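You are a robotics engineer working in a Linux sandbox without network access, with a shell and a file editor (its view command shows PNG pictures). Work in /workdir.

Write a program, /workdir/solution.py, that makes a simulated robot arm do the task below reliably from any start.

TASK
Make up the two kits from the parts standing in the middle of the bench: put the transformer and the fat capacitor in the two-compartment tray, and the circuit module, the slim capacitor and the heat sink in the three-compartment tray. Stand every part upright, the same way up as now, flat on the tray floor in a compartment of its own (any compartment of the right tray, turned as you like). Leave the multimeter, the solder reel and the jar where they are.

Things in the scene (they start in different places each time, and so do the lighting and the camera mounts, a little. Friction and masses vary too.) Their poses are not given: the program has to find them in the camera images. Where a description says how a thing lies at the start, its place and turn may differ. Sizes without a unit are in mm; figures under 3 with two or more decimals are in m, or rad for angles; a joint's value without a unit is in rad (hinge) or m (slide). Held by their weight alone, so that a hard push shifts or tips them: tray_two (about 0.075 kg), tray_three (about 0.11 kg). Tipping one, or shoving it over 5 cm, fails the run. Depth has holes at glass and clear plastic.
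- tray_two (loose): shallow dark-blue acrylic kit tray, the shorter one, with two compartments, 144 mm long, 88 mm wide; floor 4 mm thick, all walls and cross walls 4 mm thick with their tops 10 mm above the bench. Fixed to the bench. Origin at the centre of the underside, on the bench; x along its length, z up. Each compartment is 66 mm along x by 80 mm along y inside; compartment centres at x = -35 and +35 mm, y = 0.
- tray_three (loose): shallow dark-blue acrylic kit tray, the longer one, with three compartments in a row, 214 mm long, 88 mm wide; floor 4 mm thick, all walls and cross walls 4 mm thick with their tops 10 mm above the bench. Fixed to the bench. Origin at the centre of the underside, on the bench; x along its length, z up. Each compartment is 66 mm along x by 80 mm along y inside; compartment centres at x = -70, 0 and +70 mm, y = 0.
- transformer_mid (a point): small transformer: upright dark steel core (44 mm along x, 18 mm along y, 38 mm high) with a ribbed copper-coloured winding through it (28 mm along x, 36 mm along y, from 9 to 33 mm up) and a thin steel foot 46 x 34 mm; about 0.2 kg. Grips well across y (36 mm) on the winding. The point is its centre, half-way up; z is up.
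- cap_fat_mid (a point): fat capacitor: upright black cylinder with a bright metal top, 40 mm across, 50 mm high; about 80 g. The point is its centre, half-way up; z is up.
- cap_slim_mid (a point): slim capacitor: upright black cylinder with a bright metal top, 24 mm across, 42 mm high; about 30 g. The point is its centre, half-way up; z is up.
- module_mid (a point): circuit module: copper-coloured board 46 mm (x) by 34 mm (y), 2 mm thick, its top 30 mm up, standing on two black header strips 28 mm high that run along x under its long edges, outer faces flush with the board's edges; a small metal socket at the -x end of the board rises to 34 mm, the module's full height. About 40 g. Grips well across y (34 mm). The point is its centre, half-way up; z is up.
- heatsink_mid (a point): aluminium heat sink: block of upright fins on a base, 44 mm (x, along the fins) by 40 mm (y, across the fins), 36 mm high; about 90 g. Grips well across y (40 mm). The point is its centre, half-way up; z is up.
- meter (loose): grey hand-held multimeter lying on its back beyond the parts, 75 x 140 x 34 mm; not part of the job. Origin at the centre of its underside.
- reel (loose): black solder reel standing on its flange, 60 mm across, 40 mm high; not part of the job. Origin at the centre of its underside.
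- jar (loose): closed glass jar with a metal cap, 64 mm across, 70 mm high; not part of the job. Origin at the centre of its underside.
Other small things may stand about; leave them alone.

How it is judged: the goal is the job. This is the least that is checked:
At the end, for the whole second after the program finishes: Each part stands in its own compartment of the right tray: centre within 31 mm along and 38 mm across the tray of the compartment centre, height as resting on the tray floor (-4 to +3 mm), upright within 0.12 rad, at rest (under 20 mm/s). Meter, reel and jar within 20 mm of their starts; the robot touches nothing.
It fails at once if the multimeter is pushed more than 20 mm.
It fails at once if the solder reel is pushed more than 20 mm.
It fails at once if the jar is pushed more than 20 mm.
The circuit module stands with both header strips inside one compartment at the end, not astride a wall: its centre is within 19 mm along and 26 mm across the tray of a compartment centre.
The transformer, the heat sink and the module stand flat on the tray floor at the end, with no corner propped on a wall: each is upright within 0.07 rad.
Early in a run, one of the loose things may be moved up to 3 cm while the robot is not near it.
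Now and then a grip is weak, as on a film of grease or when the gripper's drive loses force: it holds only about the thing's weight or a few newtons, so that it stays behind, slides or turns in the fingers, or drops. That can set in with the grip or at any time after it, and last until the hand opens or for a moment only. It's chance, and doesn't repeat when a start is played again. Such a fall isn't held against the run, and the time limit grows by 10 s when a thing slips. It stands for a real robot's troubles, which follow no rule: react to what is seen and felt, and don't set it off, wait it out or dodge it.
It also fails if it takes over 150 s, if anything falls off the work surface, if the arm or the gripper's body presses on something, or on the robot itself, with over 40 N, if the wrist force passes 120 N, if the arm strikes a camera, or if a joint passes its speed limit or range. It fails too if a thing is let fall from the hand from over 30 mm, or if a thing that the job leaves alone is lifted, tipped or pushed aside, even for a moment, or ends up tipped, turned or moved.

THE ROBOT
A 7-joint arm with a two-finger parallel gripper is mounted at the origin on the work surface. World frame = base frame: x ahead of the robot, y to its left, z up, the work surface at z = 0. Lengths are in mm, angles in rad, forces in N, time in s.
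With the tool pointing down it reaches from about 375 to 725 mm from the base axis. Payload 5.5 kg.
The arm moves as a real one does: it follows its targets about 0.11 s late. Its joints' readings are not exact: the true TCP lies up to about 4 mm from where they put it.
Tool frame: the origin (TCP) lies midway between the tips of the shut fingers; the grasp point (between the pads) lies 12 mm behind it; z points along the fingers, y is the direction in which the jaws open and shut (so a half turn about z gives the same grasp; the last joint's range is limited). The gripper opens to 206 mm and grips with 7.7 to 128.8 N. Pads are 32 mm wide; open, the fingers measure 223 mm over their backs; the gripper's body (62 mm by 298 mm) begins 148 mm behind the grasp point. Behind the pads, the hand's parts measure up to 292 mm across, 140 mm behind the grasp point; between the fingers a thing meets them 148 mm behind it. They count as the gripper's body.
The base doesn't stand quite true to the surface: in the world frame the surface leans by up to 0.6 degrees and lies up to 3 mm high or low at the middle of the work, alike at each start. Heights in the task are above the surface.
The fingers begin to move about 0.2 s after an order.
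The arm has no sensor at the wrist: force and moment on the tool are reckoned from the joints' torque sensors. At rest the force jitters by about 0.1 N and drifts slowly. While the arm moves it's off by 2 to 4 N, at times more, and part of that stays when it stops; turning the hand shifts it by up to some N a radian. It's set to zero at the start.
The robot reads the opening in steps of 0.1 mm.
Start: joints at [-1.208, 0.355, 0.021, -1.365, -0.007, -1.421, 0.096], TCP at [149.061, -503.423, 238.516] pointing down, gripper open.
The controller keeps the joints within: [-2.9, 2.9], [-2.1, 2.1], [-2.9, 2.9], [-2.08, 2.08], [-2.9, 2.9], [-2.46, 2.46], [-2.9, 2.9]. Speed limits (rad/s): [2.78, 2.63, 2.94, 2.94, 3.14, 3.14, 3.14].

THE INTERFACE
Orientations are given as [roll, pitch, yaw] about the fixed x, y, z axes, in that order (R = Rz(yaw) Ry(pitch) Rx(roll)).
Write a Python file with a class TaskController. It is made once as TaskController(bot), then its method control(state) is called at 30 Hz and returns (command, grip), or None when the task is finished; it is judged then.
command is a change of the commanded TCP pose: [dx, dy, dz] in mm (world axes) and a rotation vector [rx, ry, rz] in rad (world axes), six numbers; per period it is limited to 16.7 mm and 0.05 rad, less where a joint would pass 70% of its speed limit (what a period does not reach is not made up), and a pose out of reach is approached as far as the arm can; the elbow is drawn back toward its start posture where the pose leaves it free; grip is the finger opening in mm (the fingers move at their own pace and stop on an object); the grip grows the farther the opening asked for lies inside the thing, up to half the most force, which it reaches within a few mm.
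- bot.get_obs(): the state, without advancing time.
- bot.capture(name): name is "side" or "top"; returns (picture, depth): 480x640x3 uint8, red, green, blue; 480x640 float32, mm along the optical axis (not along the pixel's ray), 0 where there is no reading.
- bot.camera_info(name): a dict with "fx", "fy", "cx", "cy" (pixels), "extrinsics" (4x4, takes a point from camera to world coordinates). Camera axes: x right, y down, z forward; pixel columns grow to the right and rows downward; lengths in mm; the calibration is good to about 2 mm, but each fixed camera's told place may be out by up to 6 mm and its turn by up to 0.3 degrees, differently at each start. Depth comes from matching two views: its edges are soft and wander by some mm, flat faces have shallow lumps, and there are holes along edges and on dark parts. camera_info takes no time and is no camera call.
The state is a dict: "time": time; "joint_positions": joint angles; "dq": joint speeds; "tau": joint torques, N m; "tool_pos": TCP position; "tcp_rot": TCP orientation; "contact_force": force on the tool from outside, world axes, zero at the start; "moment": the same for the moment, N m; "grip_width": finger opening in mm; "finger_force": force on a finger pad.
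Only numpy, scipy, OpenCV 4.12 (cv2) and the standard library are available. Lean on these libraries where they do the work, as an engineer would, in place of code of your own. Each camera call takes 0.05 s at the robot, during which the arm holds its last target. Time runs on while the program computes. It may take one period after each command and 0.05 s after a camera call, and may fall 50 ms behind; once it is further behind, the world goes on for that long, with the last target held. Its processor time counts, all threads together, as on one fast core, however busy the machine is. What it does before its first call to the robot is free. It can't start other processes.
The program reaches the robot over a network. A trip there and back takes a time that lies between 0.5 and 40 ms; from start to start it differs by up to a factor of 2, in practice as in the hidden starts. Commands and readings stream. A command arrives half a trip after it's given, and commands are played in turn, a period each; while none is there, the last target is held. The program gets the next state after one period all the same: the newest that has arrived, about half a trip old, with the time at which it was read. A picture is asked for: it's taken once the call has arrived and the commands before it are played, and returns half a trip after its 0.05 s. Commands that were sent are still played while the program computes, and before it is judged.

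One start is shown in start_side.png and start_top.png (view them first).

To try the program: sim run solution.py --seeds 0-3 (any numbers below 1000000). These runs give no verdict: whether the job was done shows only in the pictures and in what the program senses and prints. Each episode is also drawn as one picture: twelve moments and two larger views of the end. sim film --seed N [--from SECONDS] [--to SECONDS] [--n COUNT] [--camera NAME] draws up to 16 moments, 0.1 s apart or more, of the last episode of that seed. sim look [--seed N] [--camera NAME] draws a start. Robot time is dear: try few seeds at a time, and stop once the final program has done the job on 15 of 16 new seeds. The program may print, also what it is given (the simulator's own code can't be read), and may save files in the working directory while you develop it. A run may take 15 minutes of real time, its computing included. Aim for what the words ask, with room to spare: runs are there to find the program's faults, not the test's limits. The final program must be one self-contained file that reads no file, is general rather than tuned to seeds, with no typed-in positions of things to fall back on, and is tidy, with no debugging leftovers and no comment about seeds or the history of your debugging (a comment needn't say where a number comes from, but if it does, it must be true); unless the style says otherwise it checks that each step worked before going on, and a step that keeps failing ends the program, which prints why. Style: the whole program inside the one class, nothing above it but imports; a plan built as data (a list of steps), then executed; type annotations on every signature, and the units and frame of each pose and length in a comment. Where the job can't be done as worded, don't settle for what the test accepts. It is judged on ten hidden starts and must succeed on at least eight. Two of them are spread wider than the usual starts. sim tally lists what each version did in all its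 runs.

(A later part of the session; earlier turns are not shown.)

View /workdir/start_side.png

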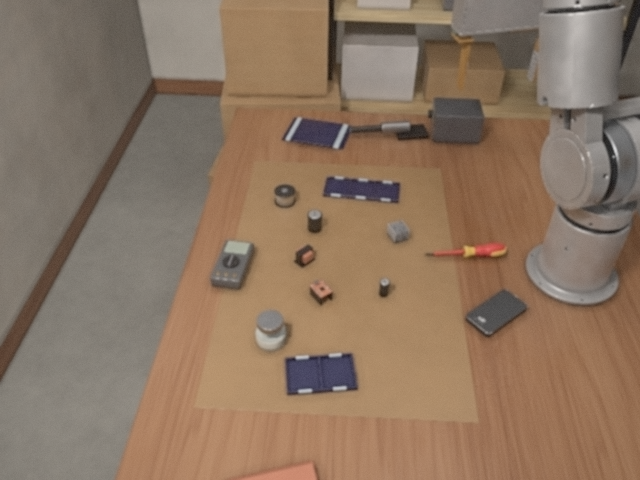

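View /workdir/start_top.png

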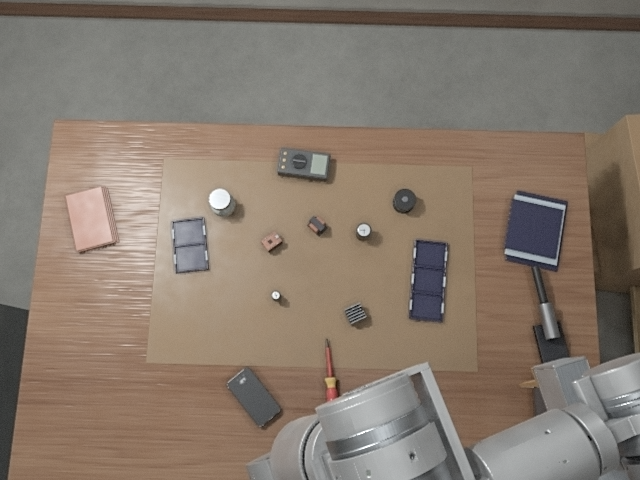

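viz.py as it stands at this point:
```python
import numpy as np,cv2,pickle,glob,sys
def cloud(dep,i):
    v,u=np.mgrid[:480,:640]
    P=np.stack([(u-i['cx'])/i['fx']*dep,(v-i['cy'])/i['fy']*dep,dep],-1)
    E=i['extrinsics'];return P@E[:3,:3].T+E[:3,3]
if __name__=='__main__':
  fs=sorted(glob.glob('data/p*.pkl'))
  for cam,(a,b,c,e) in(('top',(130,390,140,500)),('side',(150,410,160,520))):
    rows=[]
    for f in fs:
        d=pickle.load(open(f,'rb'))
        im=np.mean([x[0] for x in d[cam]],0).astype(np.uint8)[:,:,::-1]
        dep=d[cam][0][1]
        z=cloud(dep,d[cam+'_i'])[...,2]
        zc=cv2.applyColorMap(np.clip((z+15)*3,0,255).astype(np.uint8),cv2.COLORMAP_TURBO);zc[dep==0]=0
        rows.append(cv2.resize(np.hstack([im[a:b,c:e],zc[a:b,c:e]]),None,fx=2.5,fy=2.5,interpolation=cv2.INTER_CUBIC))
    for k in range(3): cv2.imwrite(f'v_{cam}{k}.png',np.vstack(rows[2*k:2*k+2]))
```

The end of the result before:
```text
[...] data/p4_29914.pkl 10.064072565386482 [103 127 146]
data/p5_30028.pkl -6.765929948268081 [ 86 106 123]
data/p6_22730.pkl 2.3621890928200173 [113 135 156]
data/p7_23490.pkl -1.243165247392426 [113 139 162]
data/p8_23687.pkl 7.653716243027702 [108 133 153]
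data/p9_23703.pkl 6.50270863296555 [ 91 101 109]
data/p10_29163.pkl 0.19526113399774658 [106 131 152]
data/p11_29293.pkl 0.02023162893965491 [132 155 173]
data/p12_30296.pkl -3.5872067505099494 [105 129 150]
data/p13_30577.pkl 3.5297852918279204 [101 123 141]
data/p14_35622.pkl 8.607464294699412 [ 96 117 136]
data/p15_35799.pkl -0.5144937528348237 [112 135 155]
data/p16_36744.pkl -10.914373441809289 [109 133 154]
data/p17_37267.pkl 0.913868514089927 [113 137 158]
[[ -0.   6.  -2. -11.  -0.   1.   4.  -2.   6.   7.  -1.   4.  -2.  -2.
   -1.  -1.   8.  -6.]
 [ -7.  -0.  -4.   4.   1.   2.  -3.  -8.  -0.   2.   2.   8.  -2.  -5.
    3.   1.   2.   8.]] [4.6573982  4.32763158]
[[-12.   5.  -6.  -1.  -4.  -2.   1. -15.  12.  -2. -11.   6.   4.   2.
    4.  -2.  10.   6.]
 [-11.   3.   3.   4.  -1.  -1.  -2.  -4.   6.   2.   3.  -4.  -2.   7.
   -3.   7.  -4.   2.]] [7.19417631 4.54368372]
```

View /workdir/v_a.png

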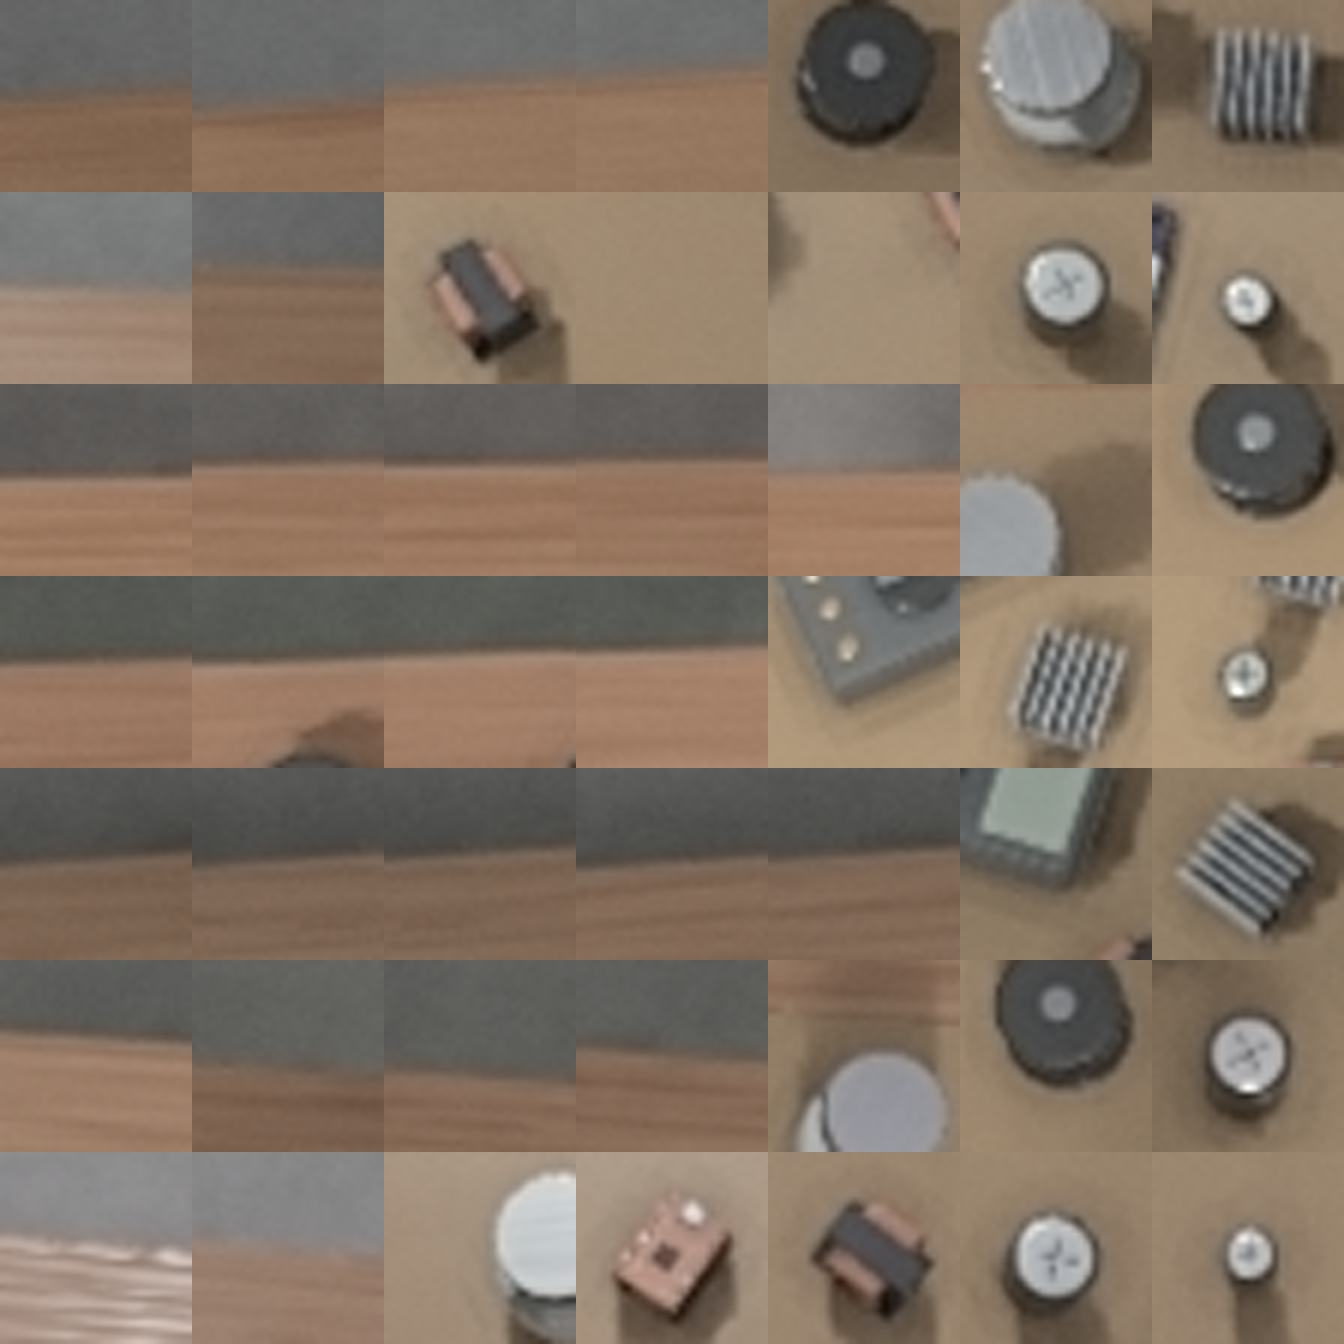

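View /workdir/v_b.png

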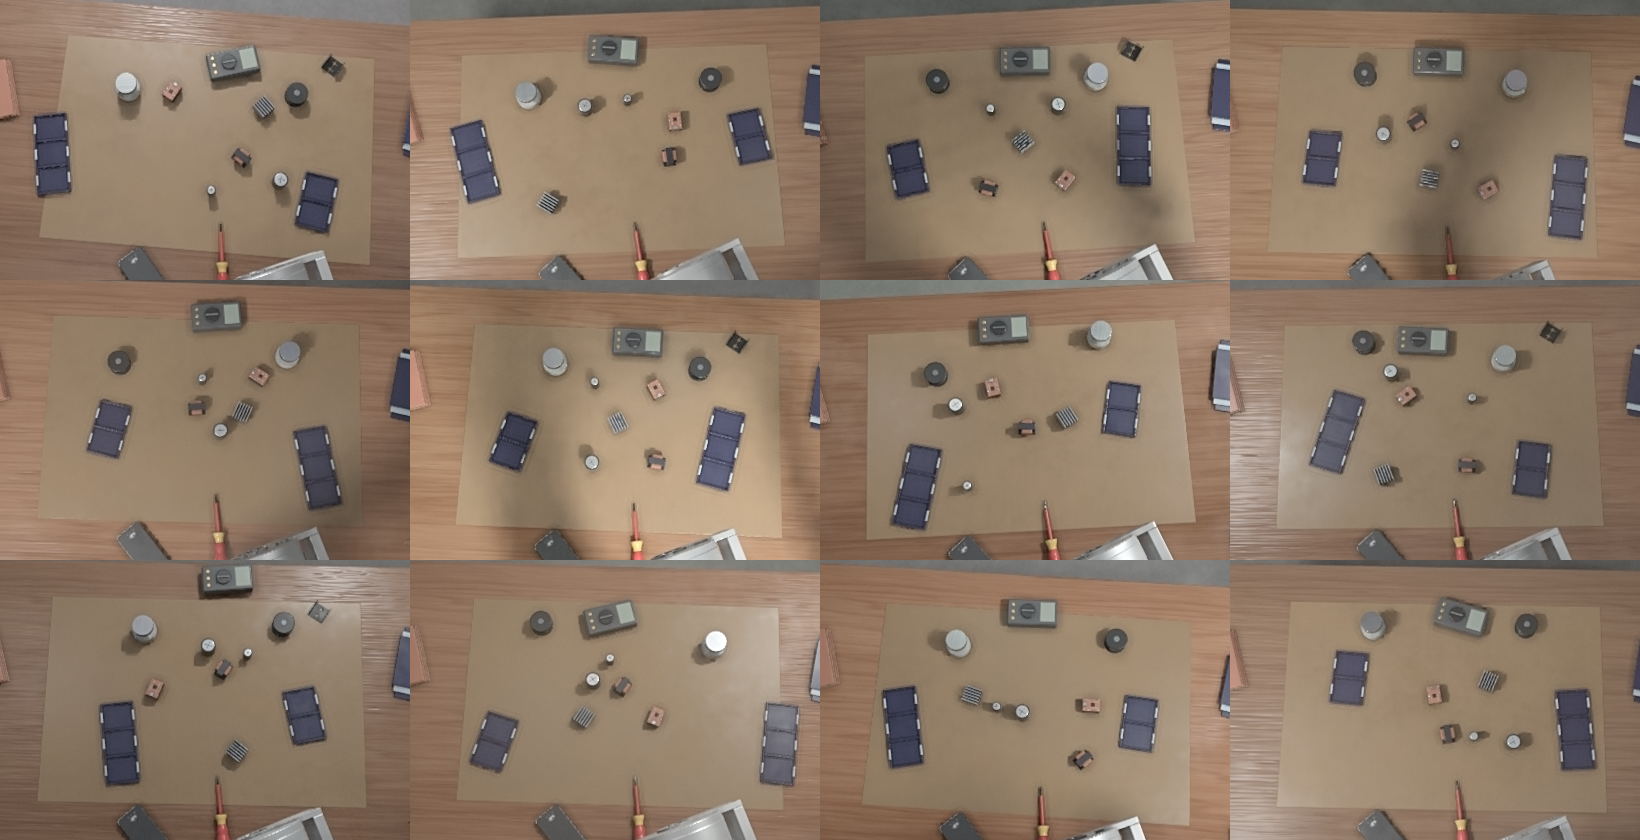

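```bash
cd /workdir; cat > v4.py <<'E'
import numpy as np,cv2,pickle,glob
from viz import cloud
fs=sorted(glob.glob('data/p*.pkl'),key=lambda f:int(f[6:].split('_')[0]))
rows=[]
for k,c in((6,'top'),(9,'top'),(15,'top'),(9,'side')):
    d=pickle.load(open(fs[k],'rb'))
    im=np.mean([x[0] for x in d[c]],0).astype(np.float32)
    bg=cv2.medianBlur(im.astype(np.uint8),71).astype(np.float32)
    L=np.log(im+10);B=np.log(bg+10)
    f=lambda L:np.dstack([L.mean(2),L[...,0]-L[...,1],L[...,2]-L[...,1]])
    F=f(L);G=f(B)
    ch=[(F[...,0]-G[...,0]+1.5)/2.2,(F[...,1]+.1)/.5,(F[...,2]+.35)/.8]
    rows.append(np.hstack([cv2.applyColorMap(np.clip(x*255,0,255).astype(np.uint8)[130:410,120:520],cv2.COLORMAP_TURBO) for x in ch]))
cv2.imwrite('v_a.png',cv2.resize(np.vstack(rows),None,fx=1.5,fy=1.5))
for f in fs:
    d=pickle.load(open(f,'rb'));o=[]
    for c,(a,b,e,g) in(('top',(200,340,220,420)),('side',(200,340,260,420))):
        L=np.log(np.mean([x[0] for x in d[c]],0)+10)[a:b,e:g].reshape(-1,3)
        o+=[np.median(L.mean(1)),np.median(L[:,0]-L[:,1]),np.median(L[:,2]-L[:,1])]
    print(np.round(o,2), np.std(d['top'][0][1][250:260,200:210]-d['top'][1][1][250:260,200:210]))
E
python3 v4.py
```

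View /workdir/v_a.png

```text
[ 4.81  0.14 -0.18  4.89  0.22 -0.28] 5.9171643
[ 4.94  0.13 -0.18  4.94  0.19 -0.26] 5.257386
[ 5.01  0.14 -0.19  4.92  0.21 -0.26] 5.3883104
[ 5.07  0.13 -0.19  5.02  0.19 -0.25] 165.59279
[ 4.87  0.13 -0.19  4.97  0.2  -0.26] 163.19414
[ 4.93  0.14 -0.19  4.82  0.21 -0.25] 237.33899
[ 4.96  0.13 -0.16  4.91  0.18 -0.25] 285.06564
[ 4.96  0.14 -0.19  4.99  0.2  -0.25] 167.50125
[ 4.84  0.13 -0.19  4.86  0.19 -0.22] 164.51514
[ 4.84  0.13 -0.19  4.86  0.21 -0.26] 5.9370174
[ 4.89  0.14 -0.19  4.95  0.2  -0.26] 166.01852
[ 5.05  0.13 -0.19  4.95  0.2  -0.24] 167.1602
[ 4.94  0.14 -0.18  5.06  0.1  -0.1 ] 6.373708
[ 4.87  0.13 -0.18  4.9   0.2  -0.26] 5.3362513
[ 4.84  0.13 -0.18  4.92  0.2  -0.26] 5.565825
[ 4.96  0.13 -0.17  4.9   0.17 -0.21] 166.74754
[ 4.95  0.13 -0.18  5.03  0.13 -0.14] 167.61662
[ 4.94  0.14 -0.19  4.93  0.2  -0.26] 6.106219
```

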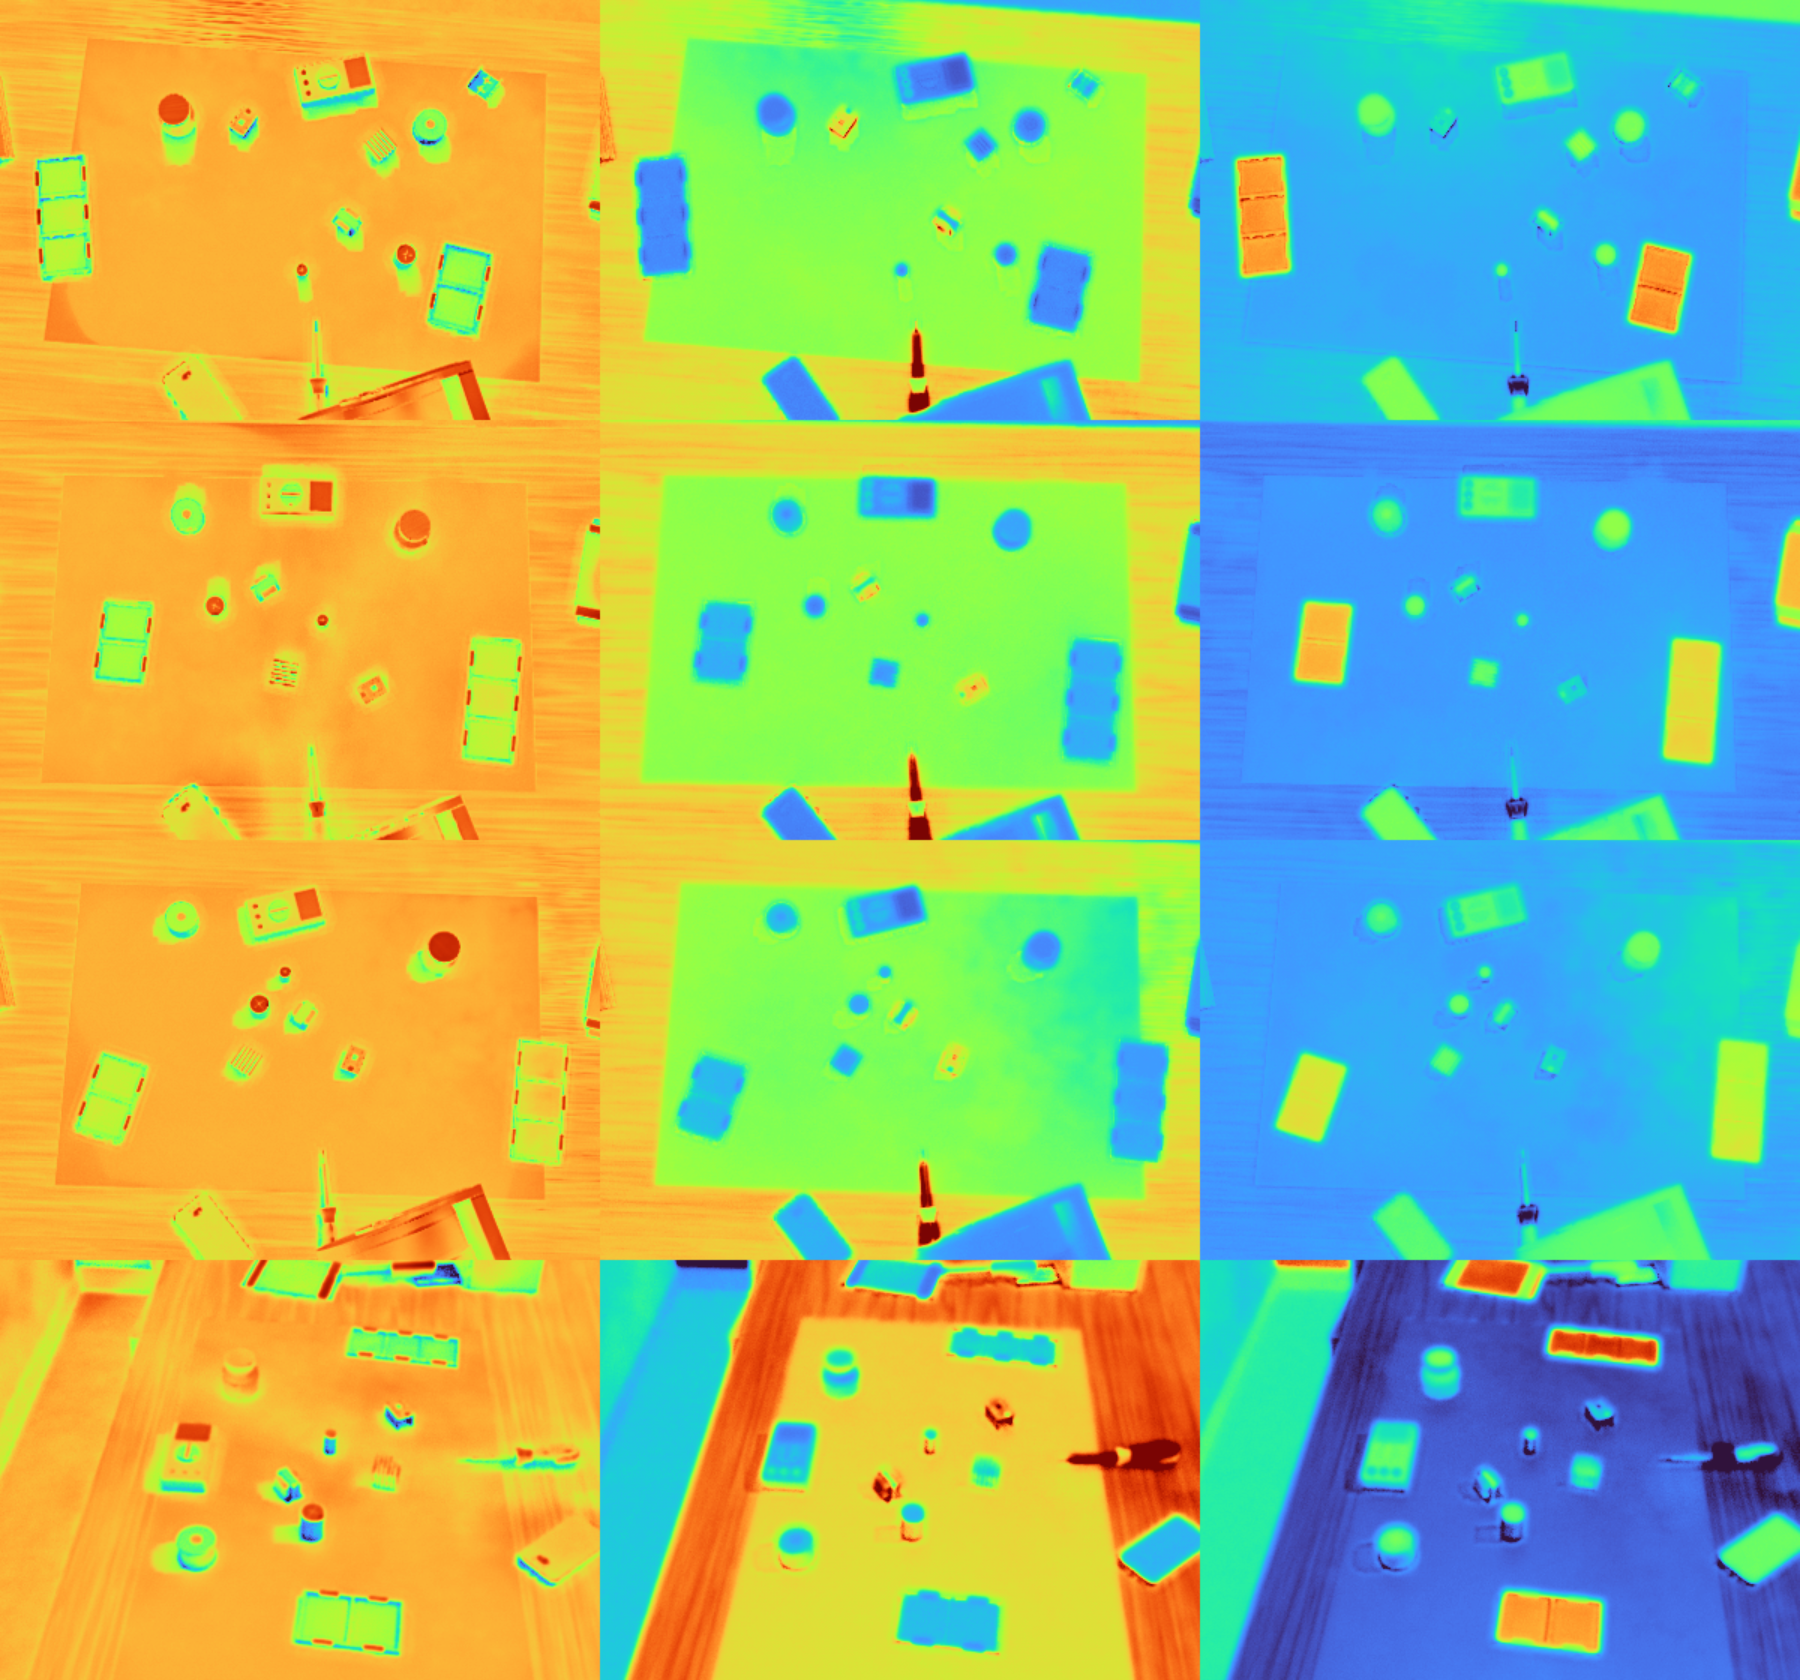

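```bash
cd /workdir; cat > vis.py <<'E'
import cv2
import numpy as np
from scipy import ndimage
from scipy.optimize import linear_sum_assignment
from scipy.spatial.transform import Rotation
from types import SimpleNamespace as Record


class V:
    GROUND_GREY = 135.0
    COLOURS = {"metal": (195, 198, 200), "aluminium": (175, 177, 180), "shade": (60, 61, 63),
               "copper": (205, 148, 126), "steel": (72, 72, 74), "black": (42, 42, 42)}
    PARTS = {
        "slim capacitor": dict(size=(24, 24, 42), round=True, solids=[
            ("black", 0, 0, 24, 24, 0, 42), ("metal", 0, 0, 21, 21, 41, 42)]),
        "fat capacitor": dict(size=(40, 40, 50), round=True, solids=[
            ("black", 0, 0, 40, 40, 0, 50), ("metal", 0, 0, 36, 36, 49, 50)]),
        "transformer": dict(size=(46, 36, 38), round=False, solids=[
            ("black", 0, 0, 46, 34, 0, 2), ("copper", 0, 0, 28, 36, 9, 33), ("steel", 0, 0, 44, 18, 0, 38)]),
        "module": dict(size=(46, 34, 34), round=False, solids=[
            ("black", 0, 14, 46, 6, 0, 28), ("black", 0, -14, 46, 6, 0, 28), ("copper", 0, 0, 46, 34, 28, 30),
            ("steel", 2, 0, 10, 10, 29, 31), ("metal", -18, 0, 8, 8, 30, 34)]),
        "heat sink": dict(size=(44, 40, 36), round=False, solids=[
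            ("aluminium", 0, 0, 44, 40, 0, 6), ("shade", 0, 0, 42, 38, 5, 7)]
            + [("aluminium", 0, y, 44, 3, 0, 36) for y in np.linspace(-18.4, 18.4, 6)]),
    }
    TRAYS = {"two": 144, "three": 214}

    def __init__(self, bot):
        self.bot = bot
        self.models = {n: self._surface(p) for n, p in self.PARTS.items()}

    def _surface(self, part):
        x, y, z = np.mgrid[-26:26, -26:26, -2:53] + 0.5
        paint = np.zeros(x.shape + (3,), np.float32)
        for colour, cx, cy, length, width, bottom, top in part["solids"]:
            reach = (np.hypot if part["round"] else np.maximum)(abs(x - cx) / length, abs(y - cy) / width)
            paint[(reach <= 0.5) & (z > bottom) & (z < top)] = self.COLOURS[colour]
        solid = paint.any(axis=-1)
        skin = solid & ~ndimage.binary_erosion(solid)
        normals = -np.stack(np.gradient(solid.astype(np.float32)), axis=-1)[skin]
        normals /= np.linalg.norm(normals, axis=1, keepdims=True) + 1e-6
        return Record(points=np.stack([x, y, z - part["size"][2] / 2], axis=-1)[skin].astype(np.float32), normals=normals, colours=paint[skin])

    def _view(self, camera, frames):
        shots = [self.bot.capture(camera) for _ in range(frames)]
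        info = self.bot.camera_info(camera)
        picture = np.mean([s[0] for s in shots], axis=0, dtype=np.float32)
        depths = np.array([s[1] for s in shots])
        depth = depths.sum(axis=0) / np.maximum((depths > 0).sum(axis=0), 1)
        pose = np.array(info["extrinsics"], float)
        lens = np.array([[info["fx"], 0, info["cx"]], [0, info["fy"], info["cy"]], [0, 0, 1]])
        ground = cv2.medianBlur(picture.astype(np.uint8), 71).astype(np.float32)
        return Record(picture=picture, depth=depth, ground=ground, eye=pose[:3, 3], to_pixel=lens @ pose[:3, :3].T)

    @staticmethod
    def _project(view, points):
        rays = (points - view.eye) @ view.to_pixel.T
        return rays[..., :2] / rays[..., 2:]

    @staticmethod
    def _rays(view, pixels):
        return np.concatenate([pixels, np.ones(pixels.shape[:-1] + (1,))], axis=-1) @ np.linalg.inv(view.to_pixel).T

    def _on_level(self, view, pixels, z):
        rays = self._rays(view, pixels)
        return (view.eye + rays * (z - view.eye[2]) / rays[..., 2:])[..., :2]

    def _find_trays(self, view):
        blue = cv2.resize(view.picture[..., 2] - view.picture[..., 1], None, fx=2, fy=2)
        mask = cv2.morphologyEx((blue > 6).astype(np.uint8), cv2.MORPH_CLOSE, np.ones((5, 5), np.uint8))
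        mask = cv2.morphologyEx(mask, cv2.MORPH_OPEN, np.ones((5, 5), np.uint8))
        trays = {}
        for outline in cv2.findContours(mask, cv2.RETR_EXTERNAL, cv2.CHAIN_APPROX_SIMPLE)[0]:
            edge = self._on_level(view, outline[:, 0] / 2 - 0.25, 5.0)
            centre, sides, degrees = cv2.minAreaRect(edge.astype(np.float32))
            yaw = np.radians(degrees + (90 if sides[0] < sides[1] else 0))
            for name, length in self.TRAYS.items():
                misfit = np.hypot(max(sides) - length, min(sides) - 88)
                if misfit < (trays[name].misfit if name in trays else 25):
                    trays[name] = Record(xy=np.array(centre), yaw=yaw, misfit=misfit, sides=sides)
        return trays

    def _relief(self, view):
        pixels = np.stack(np.meshgrid(np.arange(640), np.arange(480)), axis=-1)
        points = view.eye + self._rays(view, pixels) * view.depth[..., None]
        radius = np.hypot(points[..., 0], points[..., 1])
        near = (view.depth > 0) & (points[..., 0] > 250) & (radius < 850) & (points[..., 2] > -40)
        sample = points[near][::7]
        plane = np.array([0, 0, np.median(sample[:, 2])])
        for band in (15, 9):
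            flat = sample[abs(sample[:, 2] - sample[:, :2] @ plane[:2] - plane[2]) < band]
            plane = np.linalg.lstsq(np.c_[flat[:, :2], np.ones(len(flat))], flat[:, 2], rcond=None)[0]
        height = np.where(near, points[..., 2] - points[..., :2] @ plane[:2] - plane[2], 0).astype(np.float32)
        return cv2.GaussianBlur(height, (0, 0), 1.5) / (cv2.GaussianBlur(near.astype(np.float32), (0, 0), 1.5) + 1e-3)

    def _bumps(self, view, relief):
        smooth = cv2.GaussianBlur(relief, (0, 0), 1.5)
        peaks = (smooth == ndimage.maximum_filter(smooth, 17)) & (smooth > 11) & (smooth < 62)
        pixels = np.argwhere(peaks)[:, ::-1].astype(float)
        spots = self._on_level(view, pixels, 30.0)
        radius = np.hypot(*spots.T)
        keep = (radius > 320) & (radius < 780)
        self.pk = smooth[peaks][keep]
        return spots[keep]

    @staticmethod
    def _features(picture, ground, blur):
        grey = picture.mean(axis=2) + 10
        soft = cv2.GaussianBlur(grey, (0, 0), 2.8)
        tint = cv2.merge([picture[..., 0] - picture[..., 1], picture[..., 2] - picture[..., 1]])
        if blur:
            tint, grey = cv2.GaussianBlur(tint, (0, 0), 2.8), cv2.GaussianBlur(grey, (0, 0), 0.9)
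        level = ground.mean() + 10
        tint = tint / soft[..., None] - (ground[[0, 2]] - ground[1]) / level
        return cv2.merge([np.log(grey / level), 4 * tint[..., 0], 3 * tint[..., 1]])

    def _patch(self, view, xy):
        """a twice enlarged piece"""
        middle = self._project(view, np.r_[xy, 20.0]).round()
        patch = cv2.getRectSubPix(view.picture, (56, 56), tuple(middle - 0.5))
        patch = np.maximum(cv2.resize(patch, None, fx=2, fy=2, interpolation=cv2.INTER_CUBIC), 0)
        radius = np.hypot(*(np.mgrid[:112, :112] - 55.5))
        ground = np.median(patch[(radius > 20) & (radius < 30)], axis=0)
        light = view.ground[int(middle[1]), int(middle[0])].mean() / self.GROUND_GREY
        return Record(corner=middle - 28.25, features=self._features(patch, ground, False), ground=ground, light=light)

    def _match(self, view, patch, name, xy, turn):
        model = self.models[name]
        points = model.points @ turn.T.astype(np.float32)
        centre = np.r_[xy, 2.5 - points[:, 2].min()]
        sight = (view.eye - centre) / np.linalg.norm(view.eye - centre)
        facing = np.flatnonzero(model.normals @ (sight @ turn) > -0.01)
        facing = facing[np.argsort(points[facing] @ sight)]
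        middle = self._project(view, centre)
        u, v = np.clip(np.rint(2 * (self._project(view, points[facing] + centre) - middle)).astype(int) + 40, 0, 80).T
        drawing = np.tile(patch.ground, (81, 81, 1))
        shading = patch.light * (0.6 + 0.4 * np.maximum(model.normals[facing] @ turn[2], 0))
        drawing[v, u] = model.colours[facing] * shading[:, None]
        cover = np.zeros((81, 81), np.uint8)
        cover[v, u] = 1
        wide = cv2.dilate(cover, self.RING).astype(np.float32)
        weight = cv2.merge([0.2 * wide + 0.8 * cover.astype(np.float32), wide, wide])
        template = self._features(drawing, patch.ground, True)
        overlap = cv2.matchTemplate(patch.features, template * weight, cv2.TM_CCORR)
        energy = cv2.matchTemplate(patch.features ** 2, weight, cv2.TM_CCORR)
        scores = overlap / np.sqrt((energy + 10) * (template ** 2 * weight).sum())
        _, score, _, at = cv2.minMaxLoc(scores)
        pixel = patch.corner + (np.array(at) + 40) / 2
        return Record(score=score, xy=self._on_level(view, pixel, centre[2]), turn=turn, dbg=(drawing, at, patch))
    RING = cv2.getStructuringElement(cv2.MORPH_ELLIPSE, (15, 15))

    def _best(self, view, patch, name, xy, yaws):
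        best = None
        for yaw in yaws:
            fit = self._match(view, patch, name, xy, Rotation.from_euler("z", yaw).as_matrix())
            fit.yaw = yaw
            if best is None or fit.score > best.score:
                best = fit
        return best

    def find(self, view):
        relief = self._relief(view)
        spots = self._bumps(view, relief)
        patches = [self._patch(view, xy) for xy in spots]
        fits = [[self._best(view, p, n, xy, [0] if part["round"] else np.arange(12) * np.pi / 12)
                 for xy, p in zip(spots, patches)] for n, part in self.PARTS.items()]
        S = np.array([[f.score for f in r] for r in fits])
        out = {}
        for n, (i, j) in zip(self.PARTS, zip(*linear_sum_assignment(-S))):
            f = fits[i][j]
            if not self.PARTS[n]["round"]:
                f = self._best(view, self._patch(view, f.xy), n, f.xy, np.add.outer([0, np.pi], f.yaw + np.radians(np.arange(-10, 11, 2.5))).ravel())
            f.rival = np.delete(S[i], j).max(); f.other = np.delete(S[:, j], i).max(); f.pk = self.pk[j]; f.coarse=S[i,j]
            out[n] = f
        return out, len(spots)
E
cat > t1.py <<'E'
import numpy as np,cv2,pickle,glob,time
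from vis import V
cv2.setNumThreads(1)
class B:
    def __init__(s,d): s.d=d;s.k=0
    def capture(s,c): s.k+=1;return s.d[c][s.k%4]
    def camera_info(s,c): return s.d[c+'_i']
fs=sorted(glob.glob('data/p*.pkl'),key=lambda f:int(f[6:].split('_')[0]))
rows=[]
for f in fs:
    v=V(B(pickle.load(open(f,'rb'))));t=time.process_time()
    w=v._view('top',3);tr=v._find_trays(w);o,n=v.find(w);t=time.process_time()-t
    sd=v._view('side',3);ts=v._find_trays(sd)
    print(f[5:9],n,round(t,2),' | '.join(f'{x.score:.2f} r{x.rival:.2f} o{x.other:.2f} h{x.pk:.0f}' for x in o.values()))
    print('    trays',[(np.round(x.xy),np.round(sorted(x.sides)),(np.round(ts[k].xy-x.xy),round(float(np.degrees(np.sin(ts[k].yaw-x.yaw))),1),round(ts[k].misfit)) if k in ts else None) for k,x in tr.items()])
    dd=[]
    r=[]
    for nme,x in o.items():
        y=v._match(sd,v._patch(sd,x.xy),nme,x.xy,x.turn);dd.append((*(y.xy-x.xy).round().astype(int).tolist(),round(y.score,2)))
        dr,at,p=x.dbg
        im=cv2.resize(w.picture,None,fx=2,fy=2,interpolation=cv2.INTER_CUBIC)
        c=((p.corner+.25)*2).astype(int)+at
        r+=[im[c[1]:c[1]+81,c[0]:c[0]+81][8:-8,8:-8],dr[8:-8,8:-8]]
    print('    side',dd)
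    rows.append(np.hstack(r))
cv2.imwrite('v_a.png',cv2.resize(np.clip(np.hstack([np.vstack(rows[:9]),np.vstack(rows[9:18])]),0,255).astype(np.uint8)[:,:,::-1],None,fx=1.5,fy=1.5))
E
OMP_NUM_THREADS=1 OPENBLAS_NUM_THREADS=1 python3 t1.py
```

View /workdir/v_a.png

```text
p0_2 9 2.52 0.91 r0.75 o0.67 h28 | 0.93 r0.69 o0.75 h47 | 0.93 r0.45 o0.46 h37 | 0.81 r0.33 o0.44 h26 | 0.91 r0.80 o0.69 h21
    trays [(array([499., 211.]), array([ 84., 140.]), (array([2., 7.]), -1.0, 6)), (array([ 462., -253.]), array([ 84., 210.]), (array([ 4., 10.]), -0.7, 9))]
    side [(3, 11, 0.9), (3, 9, 0.84), (2, 10, 0.66), (2, 10, 0.81), (0, 6, 0.93)]
p1_2 9 2.45 0.92 r0.71 o0.68 h28 | 0.90 r0.69 o0.75 h48 | 0.91 r0.42 o0.65 h36 | 0.84 r0.55 o0.41 h28 | 0.92 r0.75 o0.69 h22
    trays [(array([ 459., -397.]), array([ 85., 141.]), (array([-3., -6.]), -0.4, 6)), (array([448., 310.]), array([ 84., 210.]), (array([-1.,  3.]), -0.5, 1))]
    side [(0, 4, 0.89), (-3, -1, 0.83), (0, 1, 0.67), (-2, 5, 0.69), (-3, -2, 0.97)]
p2_2 7 1.94 0.87 r0.69 o0.68 h29 | 0.88 r0.68 o0.75 h53 | 0.93 r0.48 o0.49 h36 | 0.76 r0.22 o0.40 h29 | 0.93 r0.75 o0.68 h17
    trays [(array([538., 284.]), array([ 85., 141.]), (array([-9.,  2.]), -0.2, 4)), (array([ 545., -268.]), array([ 84., 210.]), (array([-8.,  5.]), -0.2, 8))]
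    side [(-8, 4, 0.87), (-8, 7, 0.87), (-9, 6, 0.75), (-8, 8, 0.68), (-7, 3, 0.91)]
p3_2 9 2.43 0.84 r0.66 o0.63 h31 | 0.84 r0.63 o0.79 h46 | 0.90 r0.71 o0.60 h32 | 0.82 r0.57 o0.41 h25 | 0.94 r0.79 o0.61 h24
    trays [(array([ 460., -168.]), array([ 83., 139.]), (array([  2., -13.]), -0.8, 5)), (array([591., 367.]), array([ 84., 211.]), (array([  4., -13.]), -0.6, 3))]
    side [(4, -11, 0.83), (2, -11, 0.85), (5, -7, 0.8), (5, -8, 0.77), (2, -14, 0.82)]
p4_2 10 2.63 0.84 r0.67 o0.65 h30 | 0.87 r0.68 o0.79 h49 | 0.90 r0.45 o0.53 h37 | 0.74 r0.52 o0.43 h27 | 0.93 r0.79 o0.68 h23
    trays [(array([557., 378.]), array([ 84., 209.]), (array([-0.,  1.]), -0.5, 2)), (array([ 578., -230.]), array([ 83., 140.]), (array([4., 2.]), -0.5, 5))]
    side [(4, 3, 0.9), (3, 6, 0.7), (2, 3, 0.61), (2, 7, 0.77), (0, 1, 0.94)]
p5_3 8 2.22 0.91 r0.71 o0.69 h28 | 0.89 r0.69 o0.75 h44 | 0.93 r0.47 o0.56 h36 | 0.84 r0.58 o0.37 h31 | 0.93 r0.84 o0.58 h27
    trays [(array([506., 409.]), array([ 85., 141.]), (array([3., 4.]), 0.0, 8)), (array([ 592., -388.]), array([ 83., 211.]), (array([8., 5.]), 0.0, 13))]
    side [(5, 7, 0.77), (6, 6, 0.75), (6, 7, 0.78), (7, 9, 0.67), (5, 1, 0.89)]
p6_2 7 1.99 0.92 r0.72 o0.67 h27 | 0.92 r0.69 o0.76 h44 | 0.91 r0.50 o0.52 h39 | 0.81 r0.40 o0.50 h23 | 0.88 r0.76 o0.69 h32
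    trays [(array([ 432., -287.]), array([ 84., 141.]), (array([2., 1.]), -0.6, 16)), (array([501., 424.]), array([ 85., 213.]), (array([2., 2.]), -0.3, 3))]
    side [(3, 5, 0.84), (3, 4, 0.58), (3, 4, 0.79), (2, 5, 0.74), (4, -6, 0.81)]
p7_2 7 2.04 0.88 r0.71 o0.69 h27 | 0.88 r0.69 o0.78 h46 | 0.91 r0.53 o0.49 h34 | 0.78 r0.22 o0.37 h29 | 0.45 r0.78 o0.57 h12
    trays [(array([544., 390.]), array([ 85., 211.]), (array([-7.,  8.]), 0.0, 8)), (array([ 582., -357.]), array([ 84., 140.]), (array([-2., 16.]), -0.7, 16))]
    side [(-4, 14, 0.89), (-6, 13, 0.86), (-4, 15, 0.77), (-4, 18, 0.83), (24, 41, 0.71)]
p8_2 7 2.08 0.89 r0.68 o0.68 h23 | 0.88 r0.68 o0.76 h46 | 0.93 r0.51 o0.43 h37 | 0.81 r0.63 o0.33 h29 | 0.90 r0.76 o0.63 h25
    trays [(array([519., 312.]), array([ 84., 140.]), (array([-4., -6.]), 0.4, 15)), (array([ 545., -297.]), array([ 83., 209.]), (array([ -4., -13.]), 0.6, 17))]
    side [(-4, -6, 0.81), (-6, -9, 0.81), (-4, -4, 0.8), (-5, -4, 0.76), (-5, -10, 0.78)]
p9_2 8 2.44 0.88 r0.65 o0.64 h28 | 0.84 r0.67 o0.78 h49 | 0.92 r0.57 o0.42 h40 | 0.81 r0.34 o0.31 h28 | 0.93 r0.78 o0.67 h24
    trays [(array([ 436., -360.]), array([ 81., 209.]), (array([-1.,  4.]), -1.5, 7)), (array([524., 295.]), array([ 82., 139.]), (array([4., 5.]), -0.6, 5))]
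    side [(2, 4, 0.83), (3, 4, 0.73), (1, 4, 0.7), (3, 11, 0.7), (1, 1, 0.94)]
p10_ 9 2.43 0.84 r0.67 o0.64 h28 | 0.87 r0.68 o0.79 h50 | 0.93 r0.72 o0.43 h37 | 0.80 r0.35 o0.41 h30 | 0.93 r0.84 o0.58 h19
    trays [(array([ 433., -308.]), array([ 81., 206.]), (array([ 1., 10.]), -0.9, 19)), (array([522., 254.]), array([ 80., 137.]), (array([-3.,  7.]), 0.1, 13))]
    side [(0, 9, 0.82), (0, 11, 0.71), (0, 10, 0.77), (1, 14, 0.71), (-2, 7, 0.93)]
p11_ 10 2.68 0.88 r0.64 o0.64 h28 | 0.84 r0.68 o0.81 h47 | 0.91 r0.72 o0.49 h34 | 0.82 r0.53 o0.35 h30 | 0.97 r0.81 o0.65 h19
    trays [(array([498., 292.]), array([ 83., 140.]), (array([12., -1.]), -1.0, 20)), (array([ 501., -269.]), array([ 85., 212.]), (array([13., -5.]), -0.5, 12))]
    side [(15, -4, 0.8), (15, -1, 0.73), (15, -2, 0.74), (14, -2, 0.78), (13, -8, 0.84)]
p12_ 9 2.4 0.88 r0.67 o0.63 h26 | 0.87 r0.69 o0.70 h47 | 0.91 r0.61 o0.50 h35 | 0.08 r0.65 o0.71 h11 | 0.92 r0.83 o0.69 h26
    trays [(array([413., 300.]), array([ 84., 210.]), (array([-1., -5.]), -0.4, 9)), (array([ 593., -257.]), array([ 83., 140.]), None)]
    side [(2, -1, 0.76), (1, -1, 0.78), (3, -3, 0.75), (9, 18, 0.08), (12, -24, 0.51)]
p13_ 8 2.12 0.87 r0.68 o0.69 h25 | 0.87 r0.69 o0.75 h44 | 0.92 r0.56 o0.47 h30 | 0.83 r0.46 o0.39 h34 | 0.92 r0.75 o0.66 h13
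    trays [(array([ 437., -243.]), array([ 80., 137.]), (array([-10.,  -6.]), 0.2, 8)), (array([544., 278.]), array([ 81., 208.]), (array([-11.,  -5.]), -0.2, 4))]
    side [(-11, -4, 0.86), (-11, -6, 0.86), (-9, -2, 0.84), (-9, -1, 0.75), (-12, -5, 0.91)]
p14_ 7 1.89 0.90 r0.74 o0.72 h24 | 0.91 r0.72 o0.75 h42 | 0.89 r0.52 o0.74 h35 | 0.80 r0.59 o0.42 h24 | 0.92 r0.75 o0.69 h21
    trays [(array([434., 227.]), array([ 83., 211.]), (array([ 7., -6.]), -0.6, 6)), (array([ 519., -264.]), array([ 83., 140.]), (array([ 7., -9.]), -0.6, 10))]
    side [(6, -9, 0.73), (7, -8, 0.74), (5, -6, 0.62), (7, -3, 0.64), (7, -12, 0.8)]
p15_ 9 2.38 0.89 r0.71 o0.71 h31 | 0.90 r0.71 o0.71 h50 | 0.90 r0.71 o0.61 h32 | 0.71 r0.49 o0.45 h31 | 0.93 r0.70 o0.66 h24
    trays [(array([435., 344.]), array([ 78., 134.]), (array([-2., -0.]), -0.8, 7)), (array([ 453., -418.]), array([ 78., 205.]), (array([-3., -3.]), -1.1, 10))]
    side [(-3, 0, 0.75), (-4, 0, 0.73), (-3, -1, 0.71), (-5, 5, 0.72), (-2, -8, 0.56)]
p16_ 6 1.93 0.88 r0.69 o0.70 h31 | 0.88 r0.70 o0.76 h51 | 0.92 r0.47 o0.53 h36 | 0.83 r0.54 o0.46 h29 | 0.93 r0.76 o0.62 h22
    trays [(array([ 538., -298.]), array([ 84., 140.]), (array([11., -6.]), -2.0, 17)), (array([489., 335.]), array([ 84., 210.]), None)]
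    side [(10, 4, 0.78), (9, -1, 0.77), (10, 4, 0.71), (11, 0, 0.67), (7, -10, 0.32)]
p17_ 8 2.11 0.84 r0.64 o0.58 h27 | 0.86 r0.66 o0.79 h44 | 0.91 r0.50 o0.43 h31 | 0.79 r0.19 o0.39 h28 | 0.95 r0.79 o0.62 h15
    trays [(array([ 489., -344.]), array([ 82., 208.]), (array([  8., -19.]), -0.3, 5)), (array([618., 264.]), array([ 82., 138.]), (array([  8., -13.]), -0.4, 2))]
    side [(8, -14, 0.87), (8, -13, 0.85), (8, -12, 0.68), (11, -10, 0.85), (7, -15, 0.93)]
```

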